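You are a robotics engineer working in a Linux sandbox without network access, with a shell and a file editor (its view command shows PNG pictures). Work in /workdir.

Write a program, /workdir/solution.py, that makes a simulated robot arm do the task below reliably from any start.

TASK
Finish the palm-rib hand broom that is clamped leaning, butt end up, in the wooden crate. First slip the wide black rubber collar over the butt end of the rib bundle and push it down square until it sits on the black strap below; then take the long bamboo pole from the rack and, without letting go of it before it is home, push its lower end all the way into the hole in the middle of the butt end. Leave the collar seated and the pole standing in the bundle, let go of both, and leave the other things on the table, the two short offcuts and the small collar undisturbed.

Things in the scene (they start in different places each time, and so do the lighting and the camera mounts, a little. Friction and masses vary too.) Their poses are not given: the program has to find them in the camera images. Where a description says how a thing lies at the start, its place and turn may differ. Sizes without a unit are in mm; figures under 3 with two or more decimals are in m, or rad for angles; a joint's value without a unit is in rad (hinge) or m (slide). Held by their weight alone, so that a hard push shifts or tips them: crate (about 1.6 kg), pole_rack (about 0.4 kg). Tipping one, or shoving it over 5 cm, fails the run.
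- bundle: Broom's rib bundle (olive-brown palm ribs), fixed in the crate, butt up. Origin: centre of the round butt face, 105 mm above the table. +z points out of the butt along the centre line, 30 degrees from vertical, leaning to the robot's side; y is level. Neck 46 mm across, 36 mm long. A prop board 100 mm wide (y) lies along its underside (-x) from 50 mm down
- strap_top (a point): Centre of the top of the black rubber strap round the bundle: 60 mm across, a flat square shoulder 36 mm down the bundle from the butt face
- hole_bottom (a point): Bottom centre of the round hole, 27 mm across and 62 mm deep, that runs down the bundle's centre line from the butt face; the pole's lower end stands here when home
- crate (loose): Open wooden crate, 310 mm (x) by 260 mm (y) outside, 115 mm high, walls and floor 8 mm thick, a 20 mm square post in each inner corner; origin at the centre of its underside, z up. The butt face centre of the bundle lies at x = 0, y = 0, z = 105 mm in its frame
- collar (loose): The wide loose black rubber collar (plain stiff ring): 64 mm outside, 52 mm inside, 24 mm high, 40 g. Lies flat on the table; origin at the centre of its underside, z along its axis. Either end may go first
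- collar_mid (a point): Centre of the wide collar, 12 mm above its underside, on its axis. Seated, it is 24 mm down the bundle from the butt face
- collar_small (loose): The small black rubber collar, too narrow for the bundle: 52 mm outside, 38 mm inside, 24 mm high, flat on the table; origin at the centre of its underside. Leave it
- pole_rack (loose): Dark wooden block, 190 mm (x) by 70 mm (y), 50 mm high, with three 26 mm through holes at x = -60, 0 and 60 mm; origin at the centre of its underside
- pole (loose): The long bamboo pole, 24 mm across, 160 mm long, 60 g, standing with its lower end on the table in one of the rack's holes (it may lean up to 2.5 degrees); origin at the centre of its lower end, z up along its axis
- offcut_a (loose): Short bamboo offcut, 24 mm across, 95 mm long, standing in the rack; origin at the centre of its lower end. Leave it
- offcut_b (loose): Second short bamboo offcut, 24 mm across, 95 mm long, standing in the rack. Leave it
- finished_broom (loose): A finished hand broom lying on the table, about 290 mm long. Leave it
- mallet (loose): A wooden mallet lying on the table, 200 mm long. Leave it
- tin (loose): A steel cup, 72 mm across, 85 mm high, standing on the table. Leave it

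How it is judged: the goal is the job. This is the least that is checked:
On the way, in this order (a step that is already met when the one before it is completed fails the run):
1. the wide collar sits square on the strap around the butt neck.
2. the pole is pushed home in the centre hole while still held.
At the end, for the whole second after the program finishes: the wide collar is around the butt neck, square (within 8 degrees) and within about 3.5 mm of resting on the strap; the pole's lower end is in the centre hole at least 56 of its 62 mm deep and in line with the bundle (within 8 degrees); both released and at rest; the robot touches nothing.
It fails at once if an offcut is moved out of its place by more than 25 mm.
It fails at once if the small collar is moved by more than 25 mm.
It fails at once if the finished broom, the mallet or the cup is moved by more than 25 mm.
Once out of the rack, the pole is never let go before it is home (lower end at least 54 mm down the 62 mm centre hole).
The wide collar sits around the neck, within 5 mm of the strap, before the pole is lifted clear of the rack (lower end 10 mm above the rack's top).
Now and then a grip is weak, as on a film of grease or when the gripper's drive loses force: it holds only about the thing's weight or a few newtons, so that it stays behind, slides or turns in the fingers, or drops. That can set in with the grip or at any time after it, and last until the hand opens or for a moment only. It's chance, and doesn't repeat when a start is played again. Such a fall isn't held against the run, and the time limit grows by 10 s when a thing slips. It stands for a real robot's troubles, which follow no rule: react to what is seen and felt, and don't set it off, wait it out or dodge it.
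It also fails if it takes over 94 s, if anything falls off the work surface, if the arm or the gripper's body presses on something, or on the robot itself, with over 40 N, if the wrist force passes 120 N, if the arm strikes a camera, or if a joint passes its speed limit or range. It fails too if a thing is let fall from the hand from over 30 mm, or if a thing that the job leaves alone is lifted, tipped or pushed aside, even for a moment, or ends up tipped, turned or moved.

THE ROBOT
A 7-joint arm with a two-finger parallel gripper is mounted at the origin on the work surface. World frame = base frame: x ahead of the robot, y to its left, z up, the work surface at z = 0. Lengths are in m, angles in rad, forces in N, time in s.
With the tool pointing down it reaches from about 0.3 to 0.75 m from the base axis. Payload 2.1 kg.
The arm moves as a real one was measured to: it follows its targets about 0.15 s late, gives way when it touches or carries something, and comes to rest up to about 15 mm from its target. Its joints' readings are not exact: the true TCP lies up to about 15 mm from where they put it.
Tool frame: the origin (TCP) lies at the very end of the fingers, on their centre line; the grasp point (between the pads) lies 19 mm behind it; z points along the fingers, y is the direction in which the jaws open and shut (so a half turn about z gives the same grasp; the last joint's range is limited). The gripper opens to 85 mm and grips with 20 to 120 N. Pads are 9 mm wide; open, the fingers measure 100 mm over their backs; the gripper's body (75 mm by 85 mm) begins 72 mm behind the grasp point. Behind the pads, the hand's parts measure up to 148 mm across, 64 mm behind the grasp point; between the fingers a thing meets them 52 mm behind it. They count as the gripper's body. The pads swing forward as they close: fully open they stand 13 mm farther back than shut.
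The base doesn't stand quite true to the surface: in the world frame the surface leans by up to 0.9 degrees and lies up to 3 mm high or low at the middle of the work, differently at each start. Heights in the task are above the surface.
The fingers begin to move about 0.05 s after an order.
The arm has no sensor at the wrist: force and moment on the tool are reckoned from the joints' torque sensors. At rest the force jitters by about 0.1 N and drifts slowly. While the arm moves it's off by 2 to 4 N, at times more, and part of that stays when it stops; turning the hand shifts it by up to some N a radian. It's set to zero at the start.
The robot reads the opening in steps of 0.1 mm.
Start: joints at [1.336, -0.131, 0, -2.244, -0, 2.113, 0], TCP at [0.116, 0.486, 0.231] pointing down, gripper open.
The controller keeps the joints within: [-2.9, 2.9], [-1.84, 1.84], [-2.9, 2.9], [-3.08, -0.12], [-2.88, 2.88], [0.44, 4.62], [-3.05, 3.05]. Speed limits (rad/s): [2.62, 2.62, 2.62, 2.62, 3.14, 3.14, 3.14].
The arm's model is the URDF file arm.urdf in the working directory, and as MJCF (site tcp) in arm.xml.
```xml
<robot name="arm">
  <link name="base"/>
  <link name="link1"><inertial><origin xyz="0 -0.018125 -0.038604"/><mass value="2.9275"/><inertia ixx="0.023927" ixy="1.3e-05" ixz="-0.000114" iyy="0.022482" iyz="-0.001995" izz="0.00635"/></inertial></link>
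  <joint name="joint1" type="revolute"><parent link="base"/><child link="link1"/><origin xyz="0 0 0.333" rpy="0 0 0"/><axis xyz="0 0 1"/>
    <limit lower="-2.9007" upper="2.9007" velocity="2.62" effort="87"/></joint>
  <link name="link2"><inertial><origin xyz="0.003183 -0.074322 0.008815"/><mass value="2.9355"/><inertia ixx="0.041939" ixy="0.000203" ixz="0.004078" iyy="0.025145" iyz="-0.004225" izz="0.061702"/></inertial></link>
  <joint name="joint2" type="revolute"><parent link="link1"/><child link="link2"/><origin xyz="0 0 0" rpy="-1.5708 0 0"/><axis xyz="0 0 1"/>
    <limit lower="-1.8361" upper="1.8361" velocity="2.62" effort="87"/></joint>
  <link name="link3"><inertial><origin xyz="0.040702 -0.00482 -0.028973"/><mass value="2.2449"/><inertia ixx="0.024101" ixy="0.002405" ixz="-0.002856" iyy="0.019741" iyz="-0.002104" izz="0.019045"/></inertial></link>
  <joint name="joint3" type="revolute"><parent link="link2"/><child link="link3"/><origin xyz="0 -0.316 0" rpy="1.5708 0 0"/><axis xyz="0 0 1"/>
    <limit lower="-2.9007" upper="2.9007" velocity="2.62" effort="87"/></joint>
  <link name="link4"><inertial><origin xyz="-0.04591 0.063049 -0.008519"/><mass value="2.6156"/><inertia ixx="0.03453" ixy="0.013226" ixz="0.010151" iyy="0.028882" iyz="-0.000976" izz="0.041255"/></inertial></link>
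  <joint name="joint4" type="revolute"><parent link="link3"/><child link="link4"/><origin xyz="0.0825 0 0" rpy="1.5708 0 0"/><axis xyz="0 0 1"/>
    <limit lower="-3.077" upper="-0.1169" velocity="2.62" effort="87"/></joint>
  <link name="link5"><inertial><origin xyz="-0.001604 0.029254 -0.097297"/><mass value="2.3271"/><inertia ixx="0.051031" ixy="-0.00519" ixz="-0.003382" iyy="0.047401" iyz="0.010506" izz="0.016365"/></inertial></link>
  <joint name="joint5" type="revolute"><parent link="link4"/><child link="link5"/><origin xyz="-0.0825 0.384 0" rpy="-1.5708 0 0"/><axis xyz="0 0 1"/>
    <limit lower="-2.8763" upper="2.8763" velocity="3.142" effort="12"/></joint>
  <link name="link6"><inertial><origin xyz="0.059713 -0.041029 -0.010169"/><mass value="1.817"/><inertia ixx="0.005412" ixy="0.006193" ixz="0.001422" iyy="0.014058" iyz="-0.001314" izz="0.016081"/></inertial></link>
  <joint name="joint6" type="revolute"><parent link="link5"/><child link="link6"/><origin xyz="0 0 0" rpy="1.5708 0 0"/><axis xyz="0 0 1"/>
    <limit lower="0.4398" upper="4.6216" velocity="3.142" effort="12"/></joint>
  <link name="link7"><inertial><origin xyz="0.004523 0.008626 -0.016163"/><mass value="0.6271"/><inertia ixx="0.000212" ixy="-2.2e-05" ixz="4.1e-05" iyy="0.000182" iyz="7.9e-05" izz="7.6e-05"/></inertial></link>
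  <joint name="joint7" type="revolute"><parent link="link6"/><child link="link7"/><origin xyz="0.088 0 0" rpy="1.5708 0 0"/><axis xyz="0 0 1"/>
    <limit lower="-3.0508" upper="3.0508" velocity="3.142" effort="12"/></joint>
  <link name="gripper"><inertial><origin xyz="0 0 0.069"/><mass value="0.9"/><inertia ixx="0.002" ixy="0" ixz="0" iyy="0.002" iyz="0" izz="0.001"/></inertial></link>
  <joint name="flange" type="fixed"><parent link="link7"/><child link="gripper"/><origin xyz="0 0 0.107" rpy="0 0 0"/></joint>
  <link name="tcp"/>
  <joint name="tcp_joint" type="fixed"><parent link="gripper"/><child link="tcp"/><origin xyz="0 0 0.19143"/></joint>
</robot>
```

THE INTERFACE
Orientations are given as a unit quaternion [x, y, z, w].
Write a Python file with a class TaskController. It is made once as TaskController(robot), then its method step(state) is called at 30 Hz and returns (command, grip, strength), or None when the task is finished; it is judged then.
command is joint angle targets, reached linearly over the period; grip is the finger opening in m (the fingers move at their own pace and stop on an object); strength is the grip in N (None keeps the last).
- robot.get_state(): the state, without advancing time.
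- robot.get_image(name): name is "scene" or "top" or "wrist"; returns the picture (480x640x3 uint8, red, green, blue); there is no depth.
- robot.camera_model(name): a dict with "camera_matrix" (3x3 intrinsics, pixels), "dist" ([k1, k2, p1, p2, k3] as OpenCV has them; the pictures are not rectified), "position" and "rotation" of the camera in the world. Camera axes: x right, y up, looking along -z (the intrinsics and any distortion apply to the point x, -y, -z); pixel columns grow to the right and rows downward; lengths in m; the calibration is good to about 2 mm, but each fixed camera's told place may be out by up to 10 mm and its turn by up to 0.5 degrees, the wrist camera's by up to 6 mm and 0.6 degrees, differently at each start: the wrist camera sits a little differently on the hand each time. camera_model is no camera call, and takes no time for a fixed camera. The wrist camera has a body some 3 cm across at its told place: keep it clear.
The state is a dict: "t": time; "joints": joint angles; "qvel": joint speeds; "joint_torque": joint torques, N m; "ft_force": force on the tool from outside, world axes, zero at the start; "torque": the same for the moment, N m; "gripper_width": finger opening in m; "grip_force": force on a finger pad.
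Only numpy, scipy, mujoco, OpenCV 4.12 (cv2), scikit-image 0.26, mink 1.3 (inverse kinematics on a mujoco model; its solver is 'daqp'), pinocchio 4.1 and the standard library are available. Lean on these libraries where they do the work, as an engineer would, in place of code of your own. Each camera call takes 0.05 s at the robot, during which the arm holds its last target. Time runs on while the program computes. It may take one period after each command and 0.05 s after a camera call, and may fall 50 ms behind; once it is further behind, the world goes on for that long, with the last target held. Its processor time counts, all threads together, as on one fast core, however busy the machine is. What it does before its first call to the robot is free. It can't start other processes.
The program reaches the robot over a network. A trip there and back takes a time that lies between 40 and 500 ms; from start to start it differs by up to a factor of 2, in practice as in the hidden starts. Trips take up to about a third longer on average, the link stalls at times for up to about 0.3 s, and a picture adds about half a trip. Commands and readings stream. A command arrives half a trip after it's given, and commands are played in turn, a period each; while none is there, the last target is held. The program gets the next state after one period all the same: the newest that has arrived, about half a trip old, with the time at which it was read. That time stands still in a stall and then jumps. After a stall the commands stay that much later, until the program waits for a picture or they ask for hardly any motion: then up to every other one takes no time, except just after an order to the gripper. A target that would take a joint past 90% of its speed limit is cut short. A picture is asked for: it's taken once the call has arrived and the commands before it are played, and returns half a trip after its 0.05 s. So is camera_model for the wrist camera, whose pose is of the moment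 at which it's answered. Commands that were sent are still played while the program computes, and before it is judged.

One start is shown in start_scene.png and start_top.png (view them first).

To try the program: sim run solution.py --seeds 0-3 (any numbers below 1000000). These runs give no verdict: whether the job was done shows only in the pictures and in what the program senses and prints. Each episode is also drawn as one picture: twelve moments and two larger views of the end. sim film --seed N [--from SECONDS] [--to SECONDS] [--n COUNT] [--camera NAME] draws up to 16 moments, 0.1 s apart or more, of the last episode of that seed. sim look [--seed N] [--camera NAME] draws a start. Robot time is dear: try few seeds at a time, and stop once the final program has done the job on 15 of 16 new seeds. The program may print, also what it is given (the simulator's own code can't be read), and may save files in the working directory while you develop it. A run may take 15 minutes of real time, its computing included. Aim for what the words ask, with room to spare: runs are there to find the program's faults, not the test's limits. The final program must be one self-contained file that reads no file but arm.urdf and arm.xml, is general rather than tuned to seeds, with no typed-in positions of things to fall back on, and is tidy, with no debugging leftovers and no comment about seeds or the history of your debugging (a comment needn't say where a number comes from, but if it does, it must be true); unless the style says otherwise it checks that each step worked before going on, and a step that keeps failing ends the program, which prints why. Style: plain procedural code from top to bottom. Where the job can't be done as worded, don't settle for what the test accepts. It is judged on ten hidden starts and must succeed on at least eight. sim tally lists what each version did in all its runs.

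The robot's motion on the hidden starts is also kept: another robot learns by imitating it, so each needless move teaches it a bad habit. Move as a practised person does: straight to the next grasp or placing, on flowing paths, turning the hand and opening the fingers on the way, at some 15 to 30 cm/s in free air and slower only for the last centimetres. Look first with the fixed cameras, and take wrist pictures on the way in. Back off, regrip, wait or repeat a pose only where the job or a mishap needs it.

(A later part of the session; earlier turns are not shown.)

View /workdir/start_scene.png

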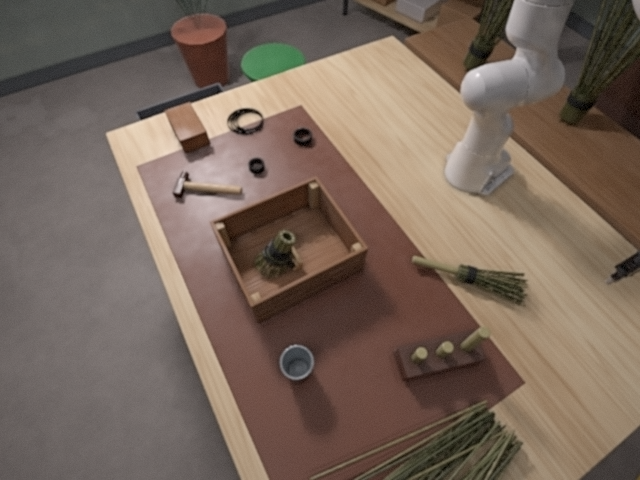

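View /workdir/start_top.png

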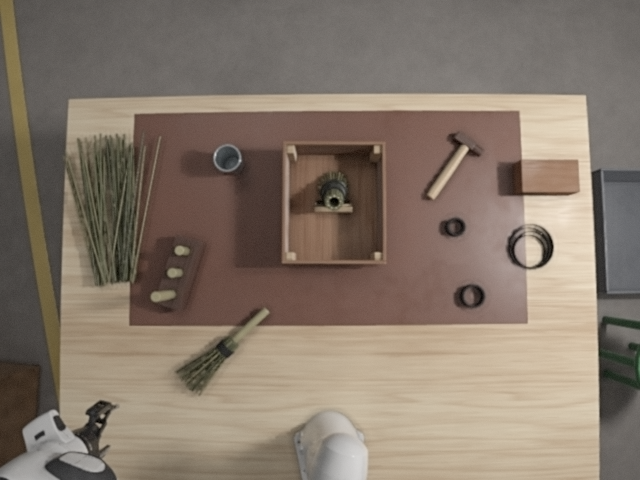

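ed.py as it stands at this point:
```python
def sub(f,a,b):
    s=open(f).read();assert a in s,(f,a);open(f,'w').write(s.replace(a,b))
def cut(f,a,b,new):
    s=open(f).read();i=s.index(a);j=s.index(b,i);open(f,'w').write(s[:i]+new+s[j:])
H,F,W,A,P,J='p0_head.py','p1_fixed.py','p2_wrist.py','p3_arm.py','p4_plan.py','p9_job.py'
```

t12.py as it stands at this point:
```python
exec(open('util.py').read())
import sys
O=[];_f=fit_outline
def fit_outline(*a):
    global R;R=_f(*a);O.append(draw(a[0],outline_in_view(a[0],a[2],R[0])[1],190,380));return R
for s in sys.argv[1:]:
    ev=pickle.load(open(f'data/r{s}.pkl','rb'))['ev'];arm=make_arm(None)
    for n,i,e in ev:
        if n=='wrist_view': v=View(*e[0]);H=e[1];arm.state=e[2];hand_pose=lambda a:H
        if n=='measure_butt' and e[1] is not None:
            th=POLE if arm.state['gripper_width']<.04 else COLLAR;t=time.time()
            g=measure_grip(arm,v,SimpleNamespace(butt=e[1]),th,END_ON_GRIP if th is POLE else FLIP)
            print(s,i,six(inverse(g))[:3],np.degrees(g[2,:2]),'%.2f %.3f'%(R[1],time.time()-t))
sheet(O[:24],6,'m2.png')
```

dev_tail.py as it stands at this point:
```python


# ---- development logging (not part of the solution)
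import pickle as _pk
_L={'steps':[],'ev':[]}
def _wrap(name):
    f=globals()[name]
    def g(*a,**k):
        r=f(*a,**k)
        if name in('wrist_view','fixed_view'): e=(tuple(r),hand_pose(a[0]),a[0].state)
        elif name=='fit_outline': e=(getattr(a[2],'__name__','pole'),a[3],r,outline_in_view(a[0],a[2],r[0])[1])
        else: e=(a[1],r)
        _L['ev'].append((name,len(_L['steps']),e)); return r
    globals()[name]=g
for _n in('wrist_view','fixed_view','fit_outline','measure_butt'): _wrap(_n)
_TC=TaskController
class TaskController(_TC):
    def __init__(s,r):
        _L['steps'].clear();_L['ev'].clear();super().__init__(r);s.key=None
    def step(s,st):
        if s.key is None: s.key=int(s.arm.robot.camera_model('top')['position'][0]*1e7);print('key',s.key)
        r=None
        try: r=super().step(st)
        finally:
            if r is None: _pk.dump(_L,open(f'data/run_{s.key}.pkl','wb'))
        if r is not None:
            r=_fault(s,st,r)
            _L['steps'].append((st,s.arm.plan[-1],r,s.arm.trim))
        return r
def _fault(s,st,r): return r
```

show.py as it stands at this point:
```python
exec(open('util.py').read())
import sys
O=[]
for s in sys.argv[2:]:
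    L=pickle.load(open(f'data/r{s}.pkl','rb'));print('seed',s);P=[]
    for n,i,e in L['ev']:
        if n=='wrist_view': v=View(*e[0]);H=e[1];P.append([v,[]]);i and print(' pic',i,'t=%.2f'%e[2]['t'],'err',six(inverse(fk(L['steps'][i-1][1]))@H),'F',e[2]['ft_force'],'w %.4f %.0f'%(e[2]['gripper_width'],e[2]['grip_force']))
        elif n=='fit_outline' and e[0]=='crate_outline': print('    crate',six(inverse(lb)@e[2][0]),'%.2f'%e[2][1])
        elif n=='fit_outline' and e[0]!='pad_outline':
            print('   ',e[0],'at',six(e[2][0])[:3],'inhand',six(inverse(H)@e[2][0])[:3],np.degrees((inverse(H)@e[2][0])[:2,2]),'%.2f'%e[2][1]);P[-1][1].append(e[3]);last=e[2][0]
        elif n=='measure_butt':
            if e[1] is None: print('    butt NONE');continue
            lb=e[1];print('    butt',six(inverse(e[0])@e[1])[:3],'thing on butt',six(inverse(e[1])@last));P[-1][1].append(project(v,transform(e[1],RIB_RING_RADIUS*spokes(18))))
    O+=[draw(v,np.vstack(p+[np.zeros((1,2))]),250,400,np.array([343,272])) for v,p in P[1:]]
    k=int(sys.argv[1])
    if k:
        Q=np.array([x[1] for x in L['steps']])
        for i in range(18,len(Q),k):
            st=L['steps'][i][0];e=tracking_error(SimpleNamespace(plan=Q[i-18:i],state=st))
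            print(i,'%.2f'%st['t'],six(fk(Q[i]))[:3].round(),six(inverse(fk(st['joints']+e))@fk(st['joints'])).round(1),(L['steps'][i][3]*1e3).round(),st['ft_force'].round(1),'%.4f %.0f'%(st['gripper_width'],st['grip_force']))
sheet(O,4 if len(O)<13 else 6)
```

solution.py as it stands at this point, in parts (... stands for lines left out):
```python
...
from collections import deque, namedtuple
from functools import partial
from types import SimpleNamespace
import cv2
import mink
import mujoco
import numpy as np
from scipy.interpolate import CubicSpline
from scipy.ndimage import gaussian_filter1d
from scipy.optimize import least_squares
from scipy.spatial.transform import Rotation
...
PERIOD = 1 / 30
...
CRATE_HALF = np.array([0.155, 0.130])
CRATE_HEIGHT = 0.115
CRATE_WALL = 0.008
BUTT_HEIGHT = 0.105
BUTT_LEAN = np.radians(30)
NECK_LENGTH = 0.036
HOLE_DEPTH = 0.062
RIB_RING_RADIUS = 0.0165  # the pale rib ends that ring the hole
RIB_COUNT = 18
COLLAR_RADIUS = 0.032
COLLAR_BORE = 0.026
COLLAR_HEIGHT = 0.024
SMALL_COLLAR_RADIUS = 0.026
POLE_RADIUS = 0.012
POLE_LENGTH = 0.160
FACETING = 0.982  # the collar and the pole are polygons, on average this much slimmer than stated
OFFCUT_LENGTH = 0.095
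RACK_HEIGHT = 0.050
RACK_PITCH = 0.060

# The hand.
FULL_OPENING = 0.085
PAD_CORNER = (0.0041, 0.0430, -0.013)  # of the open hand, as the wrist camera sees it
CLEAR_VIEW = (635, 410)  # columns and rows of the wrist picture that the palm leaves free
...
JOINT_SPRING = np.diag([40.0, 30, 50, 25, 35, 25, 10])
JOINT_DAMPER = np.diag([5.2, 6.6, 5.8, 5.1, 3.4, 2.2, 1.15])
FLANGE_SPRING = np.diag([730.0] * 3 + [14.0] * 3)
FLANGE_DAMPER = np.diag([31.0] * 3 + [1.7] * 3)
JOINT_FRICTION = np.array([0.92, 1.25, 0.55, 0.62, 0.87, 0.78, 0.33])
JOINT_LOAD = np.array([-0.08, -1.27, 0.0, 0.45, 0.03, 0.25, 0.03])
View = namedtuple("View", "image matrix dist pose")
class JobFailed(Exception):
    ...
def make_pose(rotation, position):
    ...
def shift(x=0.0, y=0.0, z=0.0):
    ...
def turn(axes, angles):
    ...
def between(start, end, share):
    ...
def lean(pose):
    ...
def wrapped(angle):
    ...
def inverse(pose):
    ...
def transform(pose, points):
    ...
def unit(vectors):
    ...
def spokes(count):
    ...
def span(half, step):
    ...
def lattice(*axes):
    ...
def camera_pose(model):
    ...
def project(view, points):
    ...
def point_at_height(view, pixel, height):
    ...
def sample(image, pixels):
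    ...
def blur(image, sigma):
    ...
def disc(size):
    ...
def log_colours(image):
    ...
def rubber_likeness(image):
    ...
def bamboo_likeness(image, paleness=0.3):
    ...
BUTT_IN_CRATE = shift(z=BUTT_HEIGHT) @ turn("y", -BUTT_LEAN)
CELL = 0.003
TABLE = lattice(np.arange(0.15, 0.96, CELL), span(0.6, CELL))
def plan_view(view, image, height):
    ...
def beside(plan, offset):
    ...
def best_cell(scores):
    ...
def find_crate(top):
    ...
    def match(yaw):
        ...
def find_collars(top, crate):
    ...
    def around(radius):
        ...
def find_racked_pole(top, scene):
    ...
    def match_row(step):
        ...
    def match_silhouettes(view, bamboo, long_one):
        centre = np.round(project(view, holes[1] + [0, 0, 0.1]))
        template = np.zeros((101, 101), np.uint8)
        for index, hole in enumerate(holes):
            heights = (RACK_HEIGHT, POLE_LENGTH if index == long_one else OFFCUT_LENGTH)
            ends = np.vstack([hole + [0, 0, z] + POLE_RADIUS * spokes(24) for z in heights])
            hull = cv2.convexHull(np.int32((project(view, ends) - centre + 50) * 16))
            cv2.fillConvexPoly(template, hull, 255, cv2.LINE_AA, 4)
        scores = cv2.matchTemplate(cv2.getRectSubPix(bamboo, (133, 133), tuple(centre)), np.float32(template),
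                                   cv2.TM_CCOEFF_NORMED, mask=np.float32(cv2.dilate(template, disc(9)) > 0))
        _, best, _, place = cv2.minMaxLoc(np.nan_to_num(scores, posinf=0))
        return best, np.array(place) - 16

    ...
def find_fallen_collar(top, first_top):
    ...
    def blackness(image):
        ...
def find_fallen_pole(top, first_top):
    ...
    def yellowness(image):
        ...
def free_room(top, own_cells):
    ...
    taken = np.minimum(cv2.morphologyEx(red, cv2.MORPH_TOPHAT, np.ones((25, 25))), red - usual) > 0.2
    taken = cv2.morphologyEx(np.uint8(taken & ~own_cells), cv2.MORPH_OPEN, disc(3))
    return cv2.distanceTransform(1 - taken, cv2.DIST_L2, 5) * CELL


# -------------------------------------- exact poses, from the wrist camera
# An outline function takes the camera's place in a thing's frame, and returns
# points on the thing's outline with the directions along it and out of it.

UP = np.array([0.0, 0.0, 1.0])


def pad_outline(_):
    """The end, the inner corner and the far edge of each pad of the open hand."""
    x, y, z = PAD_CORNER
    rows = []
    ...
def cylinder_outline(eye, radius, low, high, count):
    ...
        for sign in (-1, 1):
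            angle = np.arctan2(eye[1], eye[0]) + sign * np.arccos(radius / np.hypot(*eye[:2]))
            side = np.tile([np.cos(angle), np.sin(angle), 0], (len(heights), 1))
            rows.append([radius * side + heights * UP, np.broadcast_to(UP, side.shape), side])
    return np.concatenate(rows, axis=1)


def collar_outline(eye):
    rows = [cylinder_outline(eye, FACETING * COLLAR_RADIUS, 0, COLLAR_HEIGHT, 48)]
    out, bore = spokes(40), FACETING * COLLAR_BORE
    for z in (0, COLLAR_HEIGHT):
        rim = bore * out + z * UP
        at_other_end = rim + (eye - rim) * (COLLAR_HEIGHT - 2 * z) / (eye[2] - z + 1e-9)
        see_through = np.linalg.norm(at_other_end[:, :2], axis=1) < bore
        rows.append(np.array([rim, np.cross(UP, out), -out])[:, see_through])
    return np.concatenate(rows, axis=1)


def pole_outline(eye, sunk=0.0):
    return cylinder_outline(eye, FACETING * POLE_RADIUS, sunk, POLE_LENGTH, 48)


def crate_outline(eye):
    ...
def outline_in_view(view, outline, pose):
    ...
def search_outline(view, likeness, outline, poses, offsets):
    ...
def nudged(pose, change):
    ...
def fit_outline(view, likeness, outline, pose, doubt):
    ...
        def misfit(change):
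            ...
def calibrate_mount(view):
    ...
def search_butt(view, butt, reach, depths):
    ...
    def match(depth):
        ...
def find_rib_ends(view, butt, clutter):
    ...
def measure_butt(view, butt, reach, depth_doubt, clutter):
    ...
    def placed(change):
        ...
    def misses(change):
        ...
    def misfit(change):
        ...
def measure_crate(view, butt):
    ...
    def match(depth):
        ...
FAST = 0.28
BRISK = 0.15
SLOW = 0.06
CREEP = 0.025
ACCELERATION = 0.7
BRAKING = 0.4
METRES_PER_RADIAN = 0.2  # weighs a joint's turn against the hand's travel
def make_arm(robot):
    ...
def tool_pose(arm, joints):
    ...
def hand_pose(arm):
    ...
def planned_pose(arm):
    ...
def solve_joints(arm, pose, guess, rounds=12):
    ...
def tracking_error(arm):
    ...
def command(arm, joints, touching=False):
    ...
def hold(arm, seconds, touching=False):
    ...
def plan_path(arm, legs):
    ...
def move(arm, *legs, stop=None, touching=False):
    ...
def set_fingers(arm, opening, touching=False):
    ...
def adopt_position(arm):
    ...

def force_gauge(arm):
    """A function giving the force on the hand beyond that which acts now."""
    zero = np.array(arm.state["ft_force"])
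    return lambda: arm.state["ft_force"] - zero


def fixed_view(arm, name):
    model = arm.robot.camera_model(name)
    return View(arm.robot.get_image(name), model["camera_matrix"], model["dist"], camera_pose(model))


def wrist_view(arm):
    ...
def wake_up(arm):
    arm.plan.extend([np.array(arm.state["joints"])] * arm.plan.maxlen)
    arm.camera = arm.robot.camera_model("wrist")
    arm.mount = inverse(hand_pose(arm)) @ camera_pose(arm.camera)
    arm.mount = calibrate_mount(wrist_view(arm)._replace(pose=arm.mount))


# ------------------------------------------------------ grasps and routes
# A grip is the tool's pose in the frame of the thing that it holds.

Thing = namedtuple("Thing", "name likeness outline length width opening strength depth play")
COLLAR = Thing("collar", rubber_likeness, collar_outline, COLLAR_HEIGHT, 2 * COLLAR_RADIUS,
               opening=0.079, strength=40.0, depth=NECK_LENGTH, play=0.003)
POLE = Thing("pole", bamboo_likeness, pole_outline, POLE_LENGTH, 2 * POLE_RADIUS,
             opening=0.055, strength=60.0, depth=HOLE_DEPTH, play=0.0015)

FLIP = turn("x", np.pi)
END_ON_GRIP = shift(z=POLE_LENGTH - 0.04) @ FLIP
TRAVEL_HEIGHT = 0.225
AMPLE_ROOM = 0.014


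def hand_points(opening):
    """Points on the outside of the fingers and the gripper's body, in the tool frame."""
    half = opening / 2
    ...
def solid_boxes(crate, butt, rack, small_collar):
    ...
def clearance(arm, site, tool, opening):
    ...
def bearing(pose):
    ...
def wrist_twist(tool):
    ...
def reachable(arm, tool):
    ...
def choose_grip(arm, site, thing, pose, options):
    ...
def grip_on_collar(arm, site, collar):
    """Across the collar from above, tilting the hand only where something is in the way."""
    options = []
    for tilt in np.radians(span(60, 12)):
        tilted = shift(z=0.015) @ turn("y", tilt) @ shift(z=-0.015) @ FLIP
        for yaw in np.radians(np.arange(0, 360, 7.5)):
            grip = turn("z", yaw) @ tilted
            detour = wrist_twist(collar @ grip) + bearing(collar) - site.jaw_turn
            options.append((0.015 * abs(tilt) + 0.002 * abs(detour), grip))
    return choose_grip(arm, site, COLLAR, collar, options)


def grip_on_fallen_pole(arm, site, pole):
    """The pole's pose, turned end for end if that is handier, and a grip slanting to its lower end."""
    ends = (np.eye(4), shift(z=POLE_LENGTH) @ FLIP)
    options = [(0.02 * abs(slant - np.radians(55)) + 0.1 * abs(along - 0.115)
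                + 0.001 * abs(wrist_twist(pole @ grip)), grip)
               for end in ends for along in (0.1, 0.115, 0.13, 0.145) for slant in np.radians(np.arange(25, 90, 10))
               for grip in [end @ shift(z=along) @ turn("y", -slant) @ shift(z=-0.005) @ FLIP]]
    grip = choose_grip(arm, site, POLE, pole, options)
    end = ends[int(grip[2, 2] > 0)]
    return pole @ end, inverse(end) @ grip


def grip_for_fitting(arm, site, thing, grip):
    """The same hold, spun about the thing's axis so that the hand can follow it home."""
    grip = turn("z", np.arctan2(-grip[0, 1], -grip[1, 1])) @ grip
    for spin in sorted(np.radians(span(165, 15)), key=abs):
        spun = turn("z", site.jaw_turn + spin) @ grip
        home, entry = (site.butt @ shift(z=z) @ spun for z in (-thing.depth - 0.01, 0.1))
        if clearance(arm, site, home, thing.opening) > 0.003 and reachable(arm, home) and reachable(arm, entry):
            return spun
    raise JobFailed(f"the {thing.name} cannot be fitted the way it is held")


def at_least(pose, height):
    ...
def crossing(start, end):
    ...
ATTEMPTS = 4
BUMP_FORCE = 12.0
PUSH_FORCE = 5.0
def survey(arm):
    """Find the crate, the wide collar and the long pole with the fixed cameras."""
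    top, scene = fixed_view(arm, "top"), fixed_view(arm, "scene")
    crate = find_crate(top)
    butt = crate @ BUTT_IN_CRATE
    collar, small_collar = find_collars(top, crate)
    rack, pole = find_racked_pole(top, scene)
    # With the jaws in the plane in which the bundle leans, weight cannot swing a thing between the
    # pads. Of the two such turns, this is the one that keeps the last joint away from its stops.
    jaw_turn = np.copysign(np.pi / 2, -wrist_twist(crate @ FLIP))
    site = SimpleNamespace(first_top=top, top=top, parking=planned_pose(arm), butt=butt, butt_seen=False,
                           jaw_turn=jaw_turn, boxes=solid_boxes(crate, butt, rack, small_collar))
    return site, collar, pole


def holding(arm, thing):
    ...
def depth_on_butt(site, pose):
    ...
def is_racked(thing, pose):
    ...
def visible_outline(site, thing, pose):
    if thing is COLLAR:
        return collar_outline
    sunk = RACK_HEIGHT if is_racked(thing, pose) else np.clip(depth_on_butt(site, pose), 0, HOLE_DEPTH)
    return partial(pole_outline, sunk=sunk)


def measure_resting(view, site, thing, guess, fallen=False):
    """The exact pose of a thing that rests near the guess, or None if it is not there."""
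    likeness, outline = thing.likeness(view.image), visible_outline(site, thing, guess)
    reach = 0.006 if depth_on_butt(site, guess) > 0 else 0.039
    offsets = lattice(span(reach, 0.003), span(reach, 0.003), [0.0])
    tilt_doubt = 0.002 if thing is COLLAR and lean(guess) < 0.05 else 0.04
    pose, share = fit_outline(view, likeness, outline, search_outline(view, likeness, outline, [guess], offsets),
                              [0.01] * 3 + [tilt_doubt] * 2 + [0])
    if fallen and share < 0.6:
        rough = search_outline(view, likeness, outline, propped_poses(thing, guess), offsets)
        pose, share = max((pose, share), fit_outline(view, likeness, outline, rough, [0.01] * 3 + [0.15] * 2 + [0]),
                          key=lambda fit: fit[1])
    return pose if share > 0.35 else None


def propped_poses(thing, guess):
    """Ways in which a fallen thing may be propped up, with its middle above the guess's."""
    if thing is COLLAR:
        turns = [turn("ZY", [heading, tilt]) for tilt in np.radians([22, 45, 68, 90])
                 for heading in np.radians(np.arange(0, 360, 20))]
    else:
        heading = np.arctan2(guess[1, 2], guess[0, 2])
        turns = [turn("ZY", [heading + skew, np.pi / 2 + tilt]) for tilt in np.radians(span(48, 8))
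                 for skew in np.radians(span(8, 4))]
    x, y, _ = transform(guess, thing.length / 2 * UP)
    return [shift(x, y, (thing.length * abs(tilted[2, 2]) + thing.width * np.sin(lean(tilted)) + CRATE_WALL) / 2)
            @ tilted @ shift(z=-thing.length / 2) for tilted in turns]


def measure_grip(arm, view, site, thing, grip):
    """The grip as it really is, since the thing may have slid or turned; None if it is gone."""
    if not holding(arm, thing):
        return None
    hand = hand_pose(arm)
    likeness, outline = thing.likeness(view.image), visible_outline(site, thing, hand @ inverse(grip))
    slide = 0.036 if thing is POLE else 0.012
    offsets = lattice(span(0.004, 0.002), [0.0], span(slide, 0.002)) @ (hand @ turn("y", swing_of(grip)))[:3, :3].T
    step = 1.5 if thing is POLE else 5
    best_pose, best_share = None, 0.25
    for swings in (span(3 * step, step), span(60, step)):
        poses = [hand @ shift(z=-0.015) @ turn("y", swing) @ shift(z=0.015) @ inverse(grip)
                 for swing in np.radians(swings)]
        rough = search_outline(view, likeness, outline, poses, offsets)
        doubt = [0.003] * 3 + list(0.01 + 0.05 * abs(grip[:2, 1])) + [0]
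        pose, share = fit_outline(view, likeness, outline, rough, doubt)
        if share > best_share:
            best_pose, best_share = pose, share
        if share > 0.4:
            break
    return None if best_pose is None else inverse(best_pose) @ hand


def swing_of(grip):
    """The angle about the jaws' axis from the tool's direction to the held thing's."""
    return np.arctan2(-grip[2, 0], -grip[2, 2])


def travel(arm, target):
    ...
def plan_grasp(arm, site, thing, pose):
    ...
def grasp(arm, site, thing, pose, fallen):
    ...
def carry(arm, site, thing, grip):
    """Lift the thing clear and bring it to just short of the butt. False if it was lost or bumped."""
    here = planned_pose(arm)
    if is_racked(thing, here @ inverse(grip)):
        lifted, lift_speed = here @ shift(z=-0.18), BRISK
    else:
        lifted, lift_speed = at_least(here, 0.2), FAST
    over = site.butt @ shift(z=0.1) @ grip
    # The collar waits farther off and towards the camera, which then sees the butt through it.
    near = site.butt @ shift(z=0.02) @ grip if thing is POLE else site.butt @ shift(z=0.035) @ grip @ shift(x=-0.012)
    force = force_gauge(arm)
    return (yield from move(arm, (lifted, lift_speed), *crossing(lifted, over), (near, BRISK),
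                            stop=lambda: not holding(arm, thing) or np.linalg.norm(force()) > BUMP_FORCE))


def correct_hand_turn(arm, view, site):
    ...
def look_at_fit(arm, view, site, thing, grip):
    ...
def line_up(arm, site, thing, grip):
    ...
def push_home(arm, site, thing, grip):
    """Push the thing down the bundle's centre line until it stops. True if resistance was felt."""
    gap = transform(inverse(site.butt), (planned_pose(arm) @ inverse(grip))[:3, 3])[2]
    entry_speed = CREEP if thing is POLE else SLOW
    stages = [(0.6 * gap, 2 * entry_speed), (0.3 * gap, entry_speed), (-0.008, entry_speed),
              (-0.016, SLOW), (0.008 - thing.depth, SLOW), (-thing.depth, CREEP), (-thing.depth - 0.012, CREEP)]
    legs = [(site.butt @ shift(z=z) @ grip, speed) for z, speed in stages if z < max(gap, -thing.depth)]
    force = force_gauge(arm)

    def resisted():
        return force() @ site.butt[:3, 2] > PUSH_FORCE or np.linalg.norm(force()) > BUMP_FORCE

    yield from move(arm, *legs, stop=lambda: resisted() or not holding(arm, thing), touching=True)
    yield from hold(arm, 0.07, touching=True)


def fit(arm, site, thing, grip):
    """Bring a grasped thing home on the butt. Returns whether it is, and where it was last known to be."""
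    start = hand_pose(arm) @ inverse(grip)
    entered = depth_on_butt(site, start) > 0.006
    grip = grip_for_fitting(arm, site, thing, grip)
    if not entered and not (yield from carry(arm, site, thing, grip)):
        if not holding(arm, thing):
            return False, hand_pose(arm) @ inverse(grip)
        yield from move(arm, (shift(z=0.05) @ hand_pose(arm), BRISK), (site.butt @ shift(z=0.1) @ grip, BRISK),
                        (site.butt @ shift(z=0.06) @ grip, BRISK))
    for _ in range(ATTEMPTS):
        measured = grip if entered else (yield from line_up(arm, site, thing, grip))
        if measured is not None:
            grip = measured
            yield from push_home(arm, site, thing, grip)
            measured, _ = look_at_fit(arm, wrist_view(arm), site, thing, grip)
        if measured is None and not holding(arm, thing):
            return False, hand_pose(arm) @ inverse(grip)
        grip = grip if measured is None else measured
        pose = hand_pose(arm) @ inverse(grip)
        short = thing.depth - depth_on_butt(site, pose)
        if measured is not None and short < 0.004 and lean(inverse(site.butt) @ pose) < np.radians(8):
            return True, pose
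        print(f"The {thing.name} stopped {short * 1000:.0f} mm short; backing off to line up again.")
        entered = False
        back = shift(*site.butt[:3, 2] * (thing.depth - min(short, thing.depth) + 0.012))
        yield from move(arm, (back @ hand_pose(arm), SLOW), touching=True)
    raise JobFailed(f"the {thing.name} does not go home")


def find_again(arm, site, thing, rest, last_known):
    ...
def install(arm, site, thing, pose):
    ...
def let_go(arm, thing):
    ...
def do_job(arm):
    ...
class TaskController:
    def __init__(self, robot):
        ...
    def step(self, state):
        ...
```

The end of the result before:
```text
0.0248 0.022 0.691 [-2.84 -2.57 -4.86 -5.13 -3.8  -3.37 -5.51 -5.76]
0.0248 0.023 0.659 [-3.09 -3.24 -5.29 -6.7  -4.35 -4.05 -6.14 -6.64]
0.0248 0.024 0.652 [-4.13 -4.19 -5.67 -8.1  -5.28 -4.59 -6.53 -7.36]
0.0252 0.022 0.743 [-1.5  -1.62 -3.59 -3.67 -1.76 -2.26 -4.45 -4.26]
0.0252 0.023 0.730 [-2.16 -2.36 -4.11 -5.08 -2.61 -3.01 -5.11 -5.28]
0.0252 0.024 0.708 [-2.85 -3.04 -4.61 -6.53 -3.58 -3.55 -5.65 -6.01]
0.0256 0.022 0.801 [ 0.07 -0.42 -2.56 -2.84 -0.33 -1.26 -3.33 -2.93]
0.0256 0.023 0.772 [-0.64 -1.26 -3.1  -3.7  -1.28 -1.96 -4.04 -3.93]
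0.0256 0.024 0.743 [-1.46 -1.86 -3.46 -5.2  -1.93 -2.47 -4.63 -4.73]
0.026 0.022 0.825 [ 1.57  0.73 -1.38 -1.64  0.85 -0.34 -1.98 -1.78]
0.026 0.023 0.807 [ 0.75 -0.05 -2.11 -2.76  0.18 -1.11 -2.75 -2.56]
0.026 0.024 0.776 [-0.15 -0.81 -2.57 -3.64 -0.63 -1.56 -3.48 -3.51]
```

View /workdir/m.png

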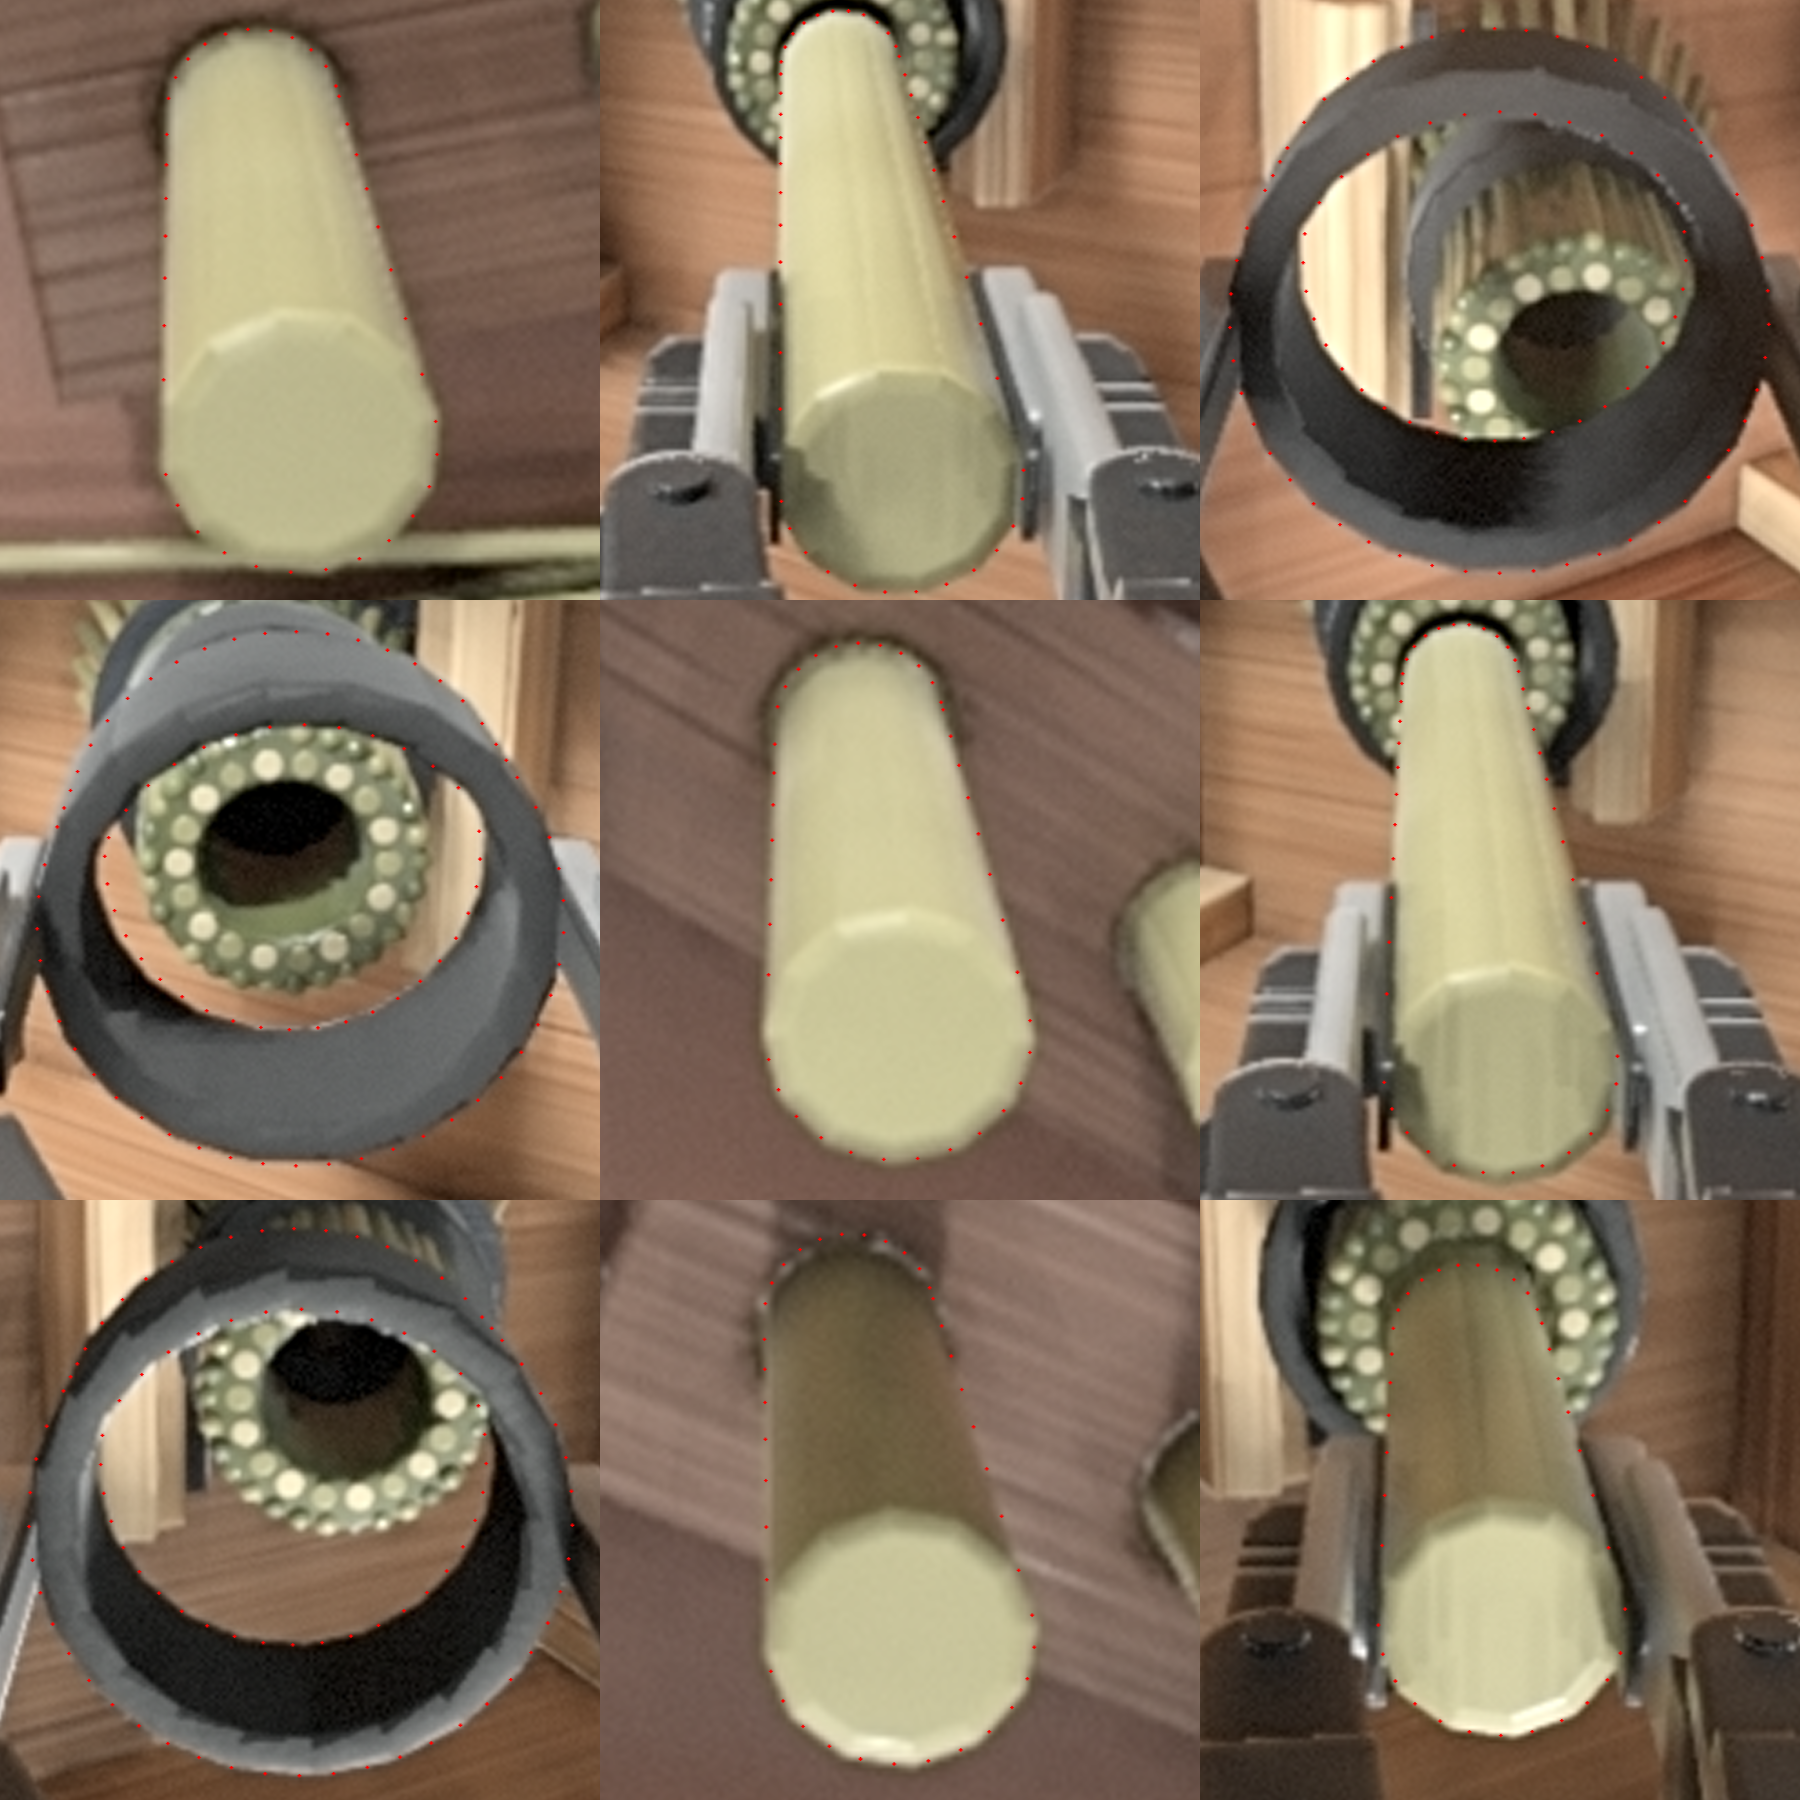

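```bash
cd /workdir; python3 - <<'E'
from ed import *
cut(H,"FACETING =","OFFCUT_LENGTH","FACET = 0.0004  # the collar and the pole are polygons, on average this much slimmer than stated\nBEVEL = 0.0008\n")
sub(W,"FACETING * COLLAR_RADIUS, 0, COLLAR_HEIGHT,","COLLAR_RADIUS - FACET, BEVEL, COLLAR_HEIGHT - BEVEL,")
sub(W,"FACETING * POLE_RADIUS, sunk, POLE_LENGTH,","POLE_RADIUS - FACET, sunk + BEVEL, POLE_LENGTH - BEVEL,")
sub(W,"FACETING * COLLAR_BORE","COLLAR_BORE + FACET / 2")
sub(W,"def collar_outline(eye):","def collar_outline(eye, sunk):");sub(W,"sunk=0.0","sunk")
sub(W,"for z in (0, COLLAR_HEIGHT):","for z in (BEVEL, COLLAR_HEIGHT - BEVEL) if sunk < 0.008 else ():")
sub(W,"along it and out of it.\n","along it and out of it.\n# sunk is how far the thing stands in the rack or on the butt, which hide part of it.\n")
cut(J,"    if thing is COLLAR:\n        return collar_outline","    sunk =","");sub(J,"partial(pole_outline","partial(thing.outline");sub(J,"0, HOLE_DEPTH)","0, thing.depth)")
sub(J,"reach = 0.006 if","reach = 0.015 if")
cut(J,"    likeness, outline = thing.likeness(view.image), visible_outline(site, thing, hand","def swing_of",'''    expected = hand @ inverse(grip)
    likeness, outline = thing.likeness(view.image), visible_outline(site, thing, expected)
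    slide, step = (0.036, 1.5) if thing is POLE else (0.012, 5)
    offsets = lattice(span(0.004, 0.002), [0.0], span(slide, 0.002)) @ (hand @ turn("y", swing_of(grip)))[:3, :3].T
    doubt = [0.003, 0.003, 0.003, *(0.01 + 0.03 * abs(grip[:2, 1])), 0]
    on_butt = depth_on_butt(site, expected) > 0.008
    best_pose, best_share = None, 0.25
    for widest in (0,) if on_butt and thing is COLLAR else (5, 60):
        poses = [hand @ shift(z=-0.015) @ turn("y", swing) @ shift(z=0.015) @ inverse(grip)
                 for swing in np.radians(span(widest, step))]
        pose, share = fit_outline(view, likeness, outline, search_outline(view, likeness, outline, poses, offsets), doubt)
        if share > best_share:
            best_pose, best_share = pose, share
        if share > 0.45:
            break
    return None if best_pose is None else inverse(best_pose) @ hand


''')
cut(J,"    # The collar waits","    force =",'''    # The collar waits farther off, on the camera's line of sight, so that the butt shows through it.
    eye = (grip @ arm.mount)[:3, 3]
    near = site.butt @ (shift(z=0.016) if thing is POLE else shift(*0.045 * unit(eye)[:2], 0.033)) @ grip
''')
cut(A,'    """A function giving the force',"def fixed_view",'''    """A function, called once a period, that gives the new force on the hand without the slow drift."""
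    zero = np.array(arm.state["ft_force"], float)

    def read():
        zero[:] += (arm.state["ft_force"] - zero) * PERIOD / 1.5
        return arm.state["ft_force"] - zero

    return read


''')
cut(J,'    """Push the thing down',"def fit(",'''    """Push the thing down the bundle's centre line until it meets resistance."""
    gap = transform(inverse(site.butt), (planned_pose(arm) @ inverse(grip))[:3, 3])[2]
    entry_speed = CREEP if thing is POLE else 2 * CREEP
    stages = [(0.6 * gap, 2 * entry_speed), (0.3 * gap, entry_speed), (-0.005, entry_speed),
              (-0.012, SLOW), (0.006 - thing.depth, SLOW), (-thing.depth, CREEP), (-thing.depth - 0.008, CREEP)]
    legs = [(site.butt @ shift(z=z) @ grip, speed) for z, speed in stages if z < max(gap, -thing.depth)]
    gauge = force_gauge(arm)

    def stop():
        force = gauge()
        return force @ site.butt[:3, 2] > PUSH_FORCE or np.linalg.norm(force) > BUMP_FORCE or not holding(arm, thing)

    yield from move(arm, *legs, stop=stop, touching=True)
    yield from hold(arm, 0.07, touching=True)


''')
sub(J,"short < 0.004 and lean(inverse(site.butt) @ pose) < np.radians(8)","short < 0.0035")
sub(J,"cannot swing a thing between","cannot swing the pole between")
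cut(P,'    """Across the collar from above',"def grip_on_fallen_pole",'''    """Across the collar, with the hand turned and tilted to suit the reach and what lies near."""
    options = []
    for extra in np.radians(np.arange(-72, 46, 9)):
        tilted = shift(z=0.014) @ turn("y", COLLAR_TILT + extra) @ shift(z=-0.015) @ FLIP
        for x, y, _ in spokes(48):
            grip = make_pose([[x, -y, 0], [y, x, 0], UP], 0) @ tilted
            tool = collar @ grip
            stretch = max(np.hypot(*transform(tool, -0.3 * UP)[:2]) - 0.70, 0)
            options.append((0.015 * abs(extra) + 0.002 * abs(wrist_twist(tool)) + 0.05 * stretch, grip))
    return choose_grip(arm, site, COLLAR, collar, options)


''')
sub(P,"TRAVEL_HEIGHT =","COLLAR_TILT = np.radians(18)  # keeps the hand near upright at the butt, where the wrist would lock straight\nTRAVEL_HEIGHT =")
sub(P,"site.jaw_turn + spin)","spin + (site.jaw_turn if thing is POLE else 0))")
sub(P,"span(165, 15)","span(180, 15)")
sub(P,"        if clearance(arm, site, home, thing.opening) > 0.003 and reachable(arm, home) and reachable(arm, entry):","        if (lean(home @ FLIP) < np.radians(46) and clearance(arm, site, home, thing.opening) > 0.003\n                and reachable(arm, home) and reachable(arm, entry)):")
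sub(P," depth play"," depth");sub(P,", play=0.003","");sub(P,", play=0.0015","")
sub('dev_tail.py',"getattr(a[2],'__name__','pole')","getattr(a[2],'func',a[2]).__name__")
sub('show.py',"'err',six(inverse(fk(L['steps'][i-1][1]))@H)","'err',six(inverse(fk(L['steps'][i-1][1]))@fk(e[2]['joints']))[:3]")
E
python3 t10.py | sed -E 's/^([0-9]+) (False|\[[^]]*\])/\1/' ; python3 t12.py 0 2 3 | awk '1'
```

```text
0 [-8. 17. 52.] clr 211 0.02 0.020 [-0. 90.] 629 [-0.1  -2.69 -0.89  1.9  -1.22] [ 0.14 -1.44  0.    2.95  0.5 ] v1.04 a6.2
1 [  16.   13. -104.] clr 15 0.04 0.020 [  0. -90.] 617 [-0.33 -2.79 -0.05  2.01 -0.44] [ 0.07 -1.98  0.8   3.02  1.88] v1.40 a8.1
2 [  6.  17. -37.] clr 96 0.02 0.020 [-0. 90.] 591 [-0.1  -2.83 -0.61  1.82 -1.16] [ 0.22 -1.99  0.06  3.1   0.26] v1.15 a4.2
3 [ 15.  13. -97.] clr 34 0.02 0.023 [  0. -90.] 616 [-0.12 -2.93 -0.12  1.76 -0.05] [ 0.07 -1.39  0.27  3.16  2.04] v1.40 a8.5
4 [  6.  17. -37.] clr 63 0.02 0.018 [ -0. -90.] 634 [-0.19 -2.53 -0.07  1.82 -0.5 ] [ 0.04 -1.5   0.84  2.9   2.05] v1.40 a7.0
5 [  2.  18. -15.] clr 15 0.03 0.018 [ 0. 90.] 598 [-0.08 -2.55 -0.78  1.73 -0.88] [ 0.06 -1.68  0.03  2.96  0.41] v0.83 a5.0
6 [  6.  17. -37.] clr 18 0.03 0.021 [-0. 90.] 608 [-0.09 -2.53 -0.37  1.58 -1.25] [ 0.05 -1.25  0.04  3.02  0.17] v1.06 a8.4
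7 [ 13.  15. -82.] clr 25 0.03 0.020 [  0. -90.] 586 [-0.11 -2.71 -0.13  1.77 -0.02] [ 0.06 -1.46  0.27  3.13  2.14] v1.40 a7.6
8 [  7.  17. -45.] clr 44 0.02 0.022 [ -0. -90.] 624 [-0.1  -2.81 -0.12  1.68 -0.22] [ 0.06 -1.5   0.08  3.15  2.07] v1.40 a8.2
9 [  5.  18. -30.] clr 25 0.02 0.018 [  0. -90.] 616 [-0.11 -2.74 -0.15  1.66 -0.18] [ 0.05 -1.45  0.21  3.13  2.23] v1.40 a7.7
10 [-9. 16. 59.] clr 56 0.03 0.018 [ 0. 90.] 590 [-0.09 -2.65 -0.77  1.89 -1.14] [ 0.1  -1.45  0.    3.01  0.33] v1.31 a6.9
11 [ 12.  15. -74.] clr 18 0.03 0.019 [ 0. 90.] 551 [-0.11 -2.61 -0.52  1.87 -1.23] [ 0.06 -1.88  0.31  3.06  0.67] v1.40 a5.2
12 [  5.  18. -30.] clr 68 0.03 0.020 [  0. -90.] 601 [-0.1  -2.74 -0.09  1.56 -0.2 ] [ 0.04 -1.17  0.22  3.13  1.95] v1.40 a9.3
13 [ 1. 18. -7.] clr 14 0.03 0.020 [-0. 90.] 581 [-0.08 -2.53 -0.46  1.64 -1.22] [ 0.05 -1.37  0.02  3.04  0.19] v0.97 a7.2
14 [  7.  17. -45.] clr 68 0.02 0.020 [ -0. -90.] 643 [-0.19 -2.62 -0.08  1.79 -0.35] [ 0.04 -1.32  0.78  2.99  2.1 ] v1.40 a7.5
15 [  5.  18. -30.] clr 33 0.02 0.020 [ 0. 90.] 602 [-0.09 -2.5  -0.82  1.68 -0.72] [ 0.05 -1.52  0.04  2.88  0.54] v1.10 a6.1
16 [  7.  17. -45.] clr 295 0.02 0.021 [-0. 90.] 645 [-0.1  -2.82 -0.55  1.7  -1.22] [ 0.18 -1.39  0.07  3.12  0.21] v1.09 a6.2
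17 [  4.  18. -22.] clr 34 0.02 0.020 [ -0. -90.] 616 [-0.13 -2.72 -0.14  1.51 -0.21] [ 0.05 -1.06  0.31  3.12  2.22] v1.40 a11.1
18 [  5.  18. -30.] clr 40 0.03 0.020 [  0. -90.] 585 [-0.1  -2.63 -0.08  1.68 -0.15] [ 0.04 -1.53  0.38  3.09  1.93] v1.40 a8.1
19 [  8.  17. -52.] clr 62 0.03 0.021 [-0. 90.] 636 [-0.1  -2.58 -0.49  1.67 -1.07] [ 0.06 -1.49  0.07  2.97  0.28] v0.92 a6.3
20 [  5.  18. -30.] clr 40 0.03 0.020 [ 0. 90.] 600 [-0.09 -2.65 -0.62  1.72 -1.16] [ 0.07 -1.64  0.04  3.06  0.23] v0.75 a5.4
21 [  18.   12. -111.] clr 35 0.02 0.022 [ -0. -90.] 644 [-0.15 -2.68 -0.13  1.83 -0.15] [ 0.08 -1.42  0.5   3.08  2.27] v1.40 a7.0
22 [  5.  18. -30.] clr 56 0.02 0.022 [  0. -90.] 623 [-0.15 -2.6  -0.1   1.53 -0.24] [ 0.06 -1.11  0.63  3.03  2.2 ] v1.40 a10.3
23 [  6.  17. -37.] clr 93 0.03 0.022 [-0. 90.] 628 [-0.09 -2.63 -0.24  1.46 -1.41] [ 0.06 -0.94  0.04  3.09  0.08] v1.40 a13.3
24 [ 11.  16. -67.] clr 26 0.03 0.020 [  0. -90.] 603 [-0.1  -2.5  -0.14  1.71  0.  ] [ 0.05 -1.42  0.22  3.02  2.21] v1.40 a6.7
25 [  5.  18. -30.] clr 58 0.02 0.019 [ 0. 90.] 595 [-0.09 -2.79 -0.37  1.66 -1.35] [ 0.1  -1.47  0.03  3.13  0.12] v0.95 a6.6
26 [  9.  16. -59.] clr 22 0.03 0.019 [ -0. -90.] 576 [-0.14 -2.92 -0.1   1.84 -0.11] [ 0.07 -2.03  0.22  3.16  2.03] v1.40 a8.4
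27 [ 12.  15. -74.] clr 40 0.02 0.019 [  0. -90.] 591 [-0.14 -2.67 -0.07  1.77 -0.19] [ 0.06 -1.35  0.57  3.07  1.82] v1.40 a8.4
28 [  16.   13. -104.] clr 44 0.04 0.022 [  0. -90.] 612 [-0.28 -2.9  -0.1   1.91 -0.22] [ 0.08 -1.61  0.35  3.14  2.09] v1.40 a8.2
29 [ 15.  13. -97.] clr 16 0.03 0.020 [  0. -90.] 635 [-0.27 -2.73 -0.08  1.9  -0.37] [ 0.08 -1.84  0.8   3.02  2.13] v1.40 a7.3
30 [  7.  17. -45.] clr 100 0.03 0.022 [ -0. -90.] 635 [-0.16 -2.56 -0.07  1.7  -0.37] [ 0.05 -1.57  0.75  2.96  2.04] v1.40 a7.1
31 [  6.  17. -37.] clr 20 0.02 0.021 [-0. 90.] 629 [-0.09 -2.77 -0.74  1.61 -1.05] [ 0.19 -1.32  0.05  3.06  0.32] v1.07 a7.7
32 [  18.   12. -111.] clr 313 0.02 0.022 [-0. 90.] 622 [-0.1  -2.76 -0.9   1.87 -0.85] [ 0.2  -1.45  0.33  2.94  1.12] v1.40 a6.6
33 [  5.  18. -30.] clr 138 0.02 0.019 [ 0. 90.] 592 [-0.09 -2.47 -0.27  1.82 -1.33] [ 0.05 -1.89  0.05  3.04  0.13] v0.93 a3.7
34 [  6.  17. -37.] clr 25 0.03 0.020 [-0. 90.] 631 [-0.09 -2.86 -0.42  1.63 -1.28] [ 0.16 -1.36  0.06  3.14  0.17] v0.99 a7.4
35 [  7.  17. -45.] clr 218 0.02 0.021 [ -0. -90.] 668 [-0.16 -2.65 -0.14  1.67 -0.26] [ 0.07 -1.49  0.58  3.06  2.35] v1.40 a6.6
0 323 [1.01 0.29 3.66] [ 0.87 -0.71] 0.77 0.029
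0 361 [1.13 0.26 3.77] [ 0.79 -0.77] 0.81 0.025
0 402 [1.17 0.01 3.39] [0.34 0.07] 0.59 0.022
0 633 [  3.2    0.46 120.09] [-0.63 -0.31] 0.89 0.027
0 651 [  3.23   0.46 120.32] [-0.58 -0.31] 0.87 0.027
0 730 [  2.69   0.43 120.82] [-0.24 -0.33] 0.82 0.027
2 263 [1.66 0.14 3.  ] [-0.25 -0.49] 0.79 0.025
2 319 [1.78 0.07 3.2 ] [-0.02 -0.5 ] 0.81 0.023
2 373 [1.23 0.14 2.37] [-0.04 -0.03] 0.54 0.024
2 596 [  3.64  -0.42 123.27] [-1.13  0.33] 0.80 0.027
2 614 [  3.7   -0.35 123.61] [-1.11  0.3 ] 0.74 0.027
2 689 [  4.69  -0.3  125.49] [-0.54 -0.04] 0.78 0.026
3 278 [-1.1  -0.07  3.73] [-1.75  1.  ] 0.82 0.032
3 377 [-1.35 -0.03  3.42] [-1.51  0.63] 0.71 0.024
3 478 [-1.05  0.32  2.76] [-0.91  0.19] 0.57 0.022
3 576 [-1.46  0.01  3.25] [-1.88  0.55] 0.72 0.024
3 679 [-0.46  0.19  3.19] [-2.98  0.21] 0.74 0.022
3 928 [  2.34   0.04 119.73] [-1.27 -0.01] 0.83 0.027
3 1008 [  3.2   -0.27 120.79] [-1.33  0.08] 0.58 0.026
```

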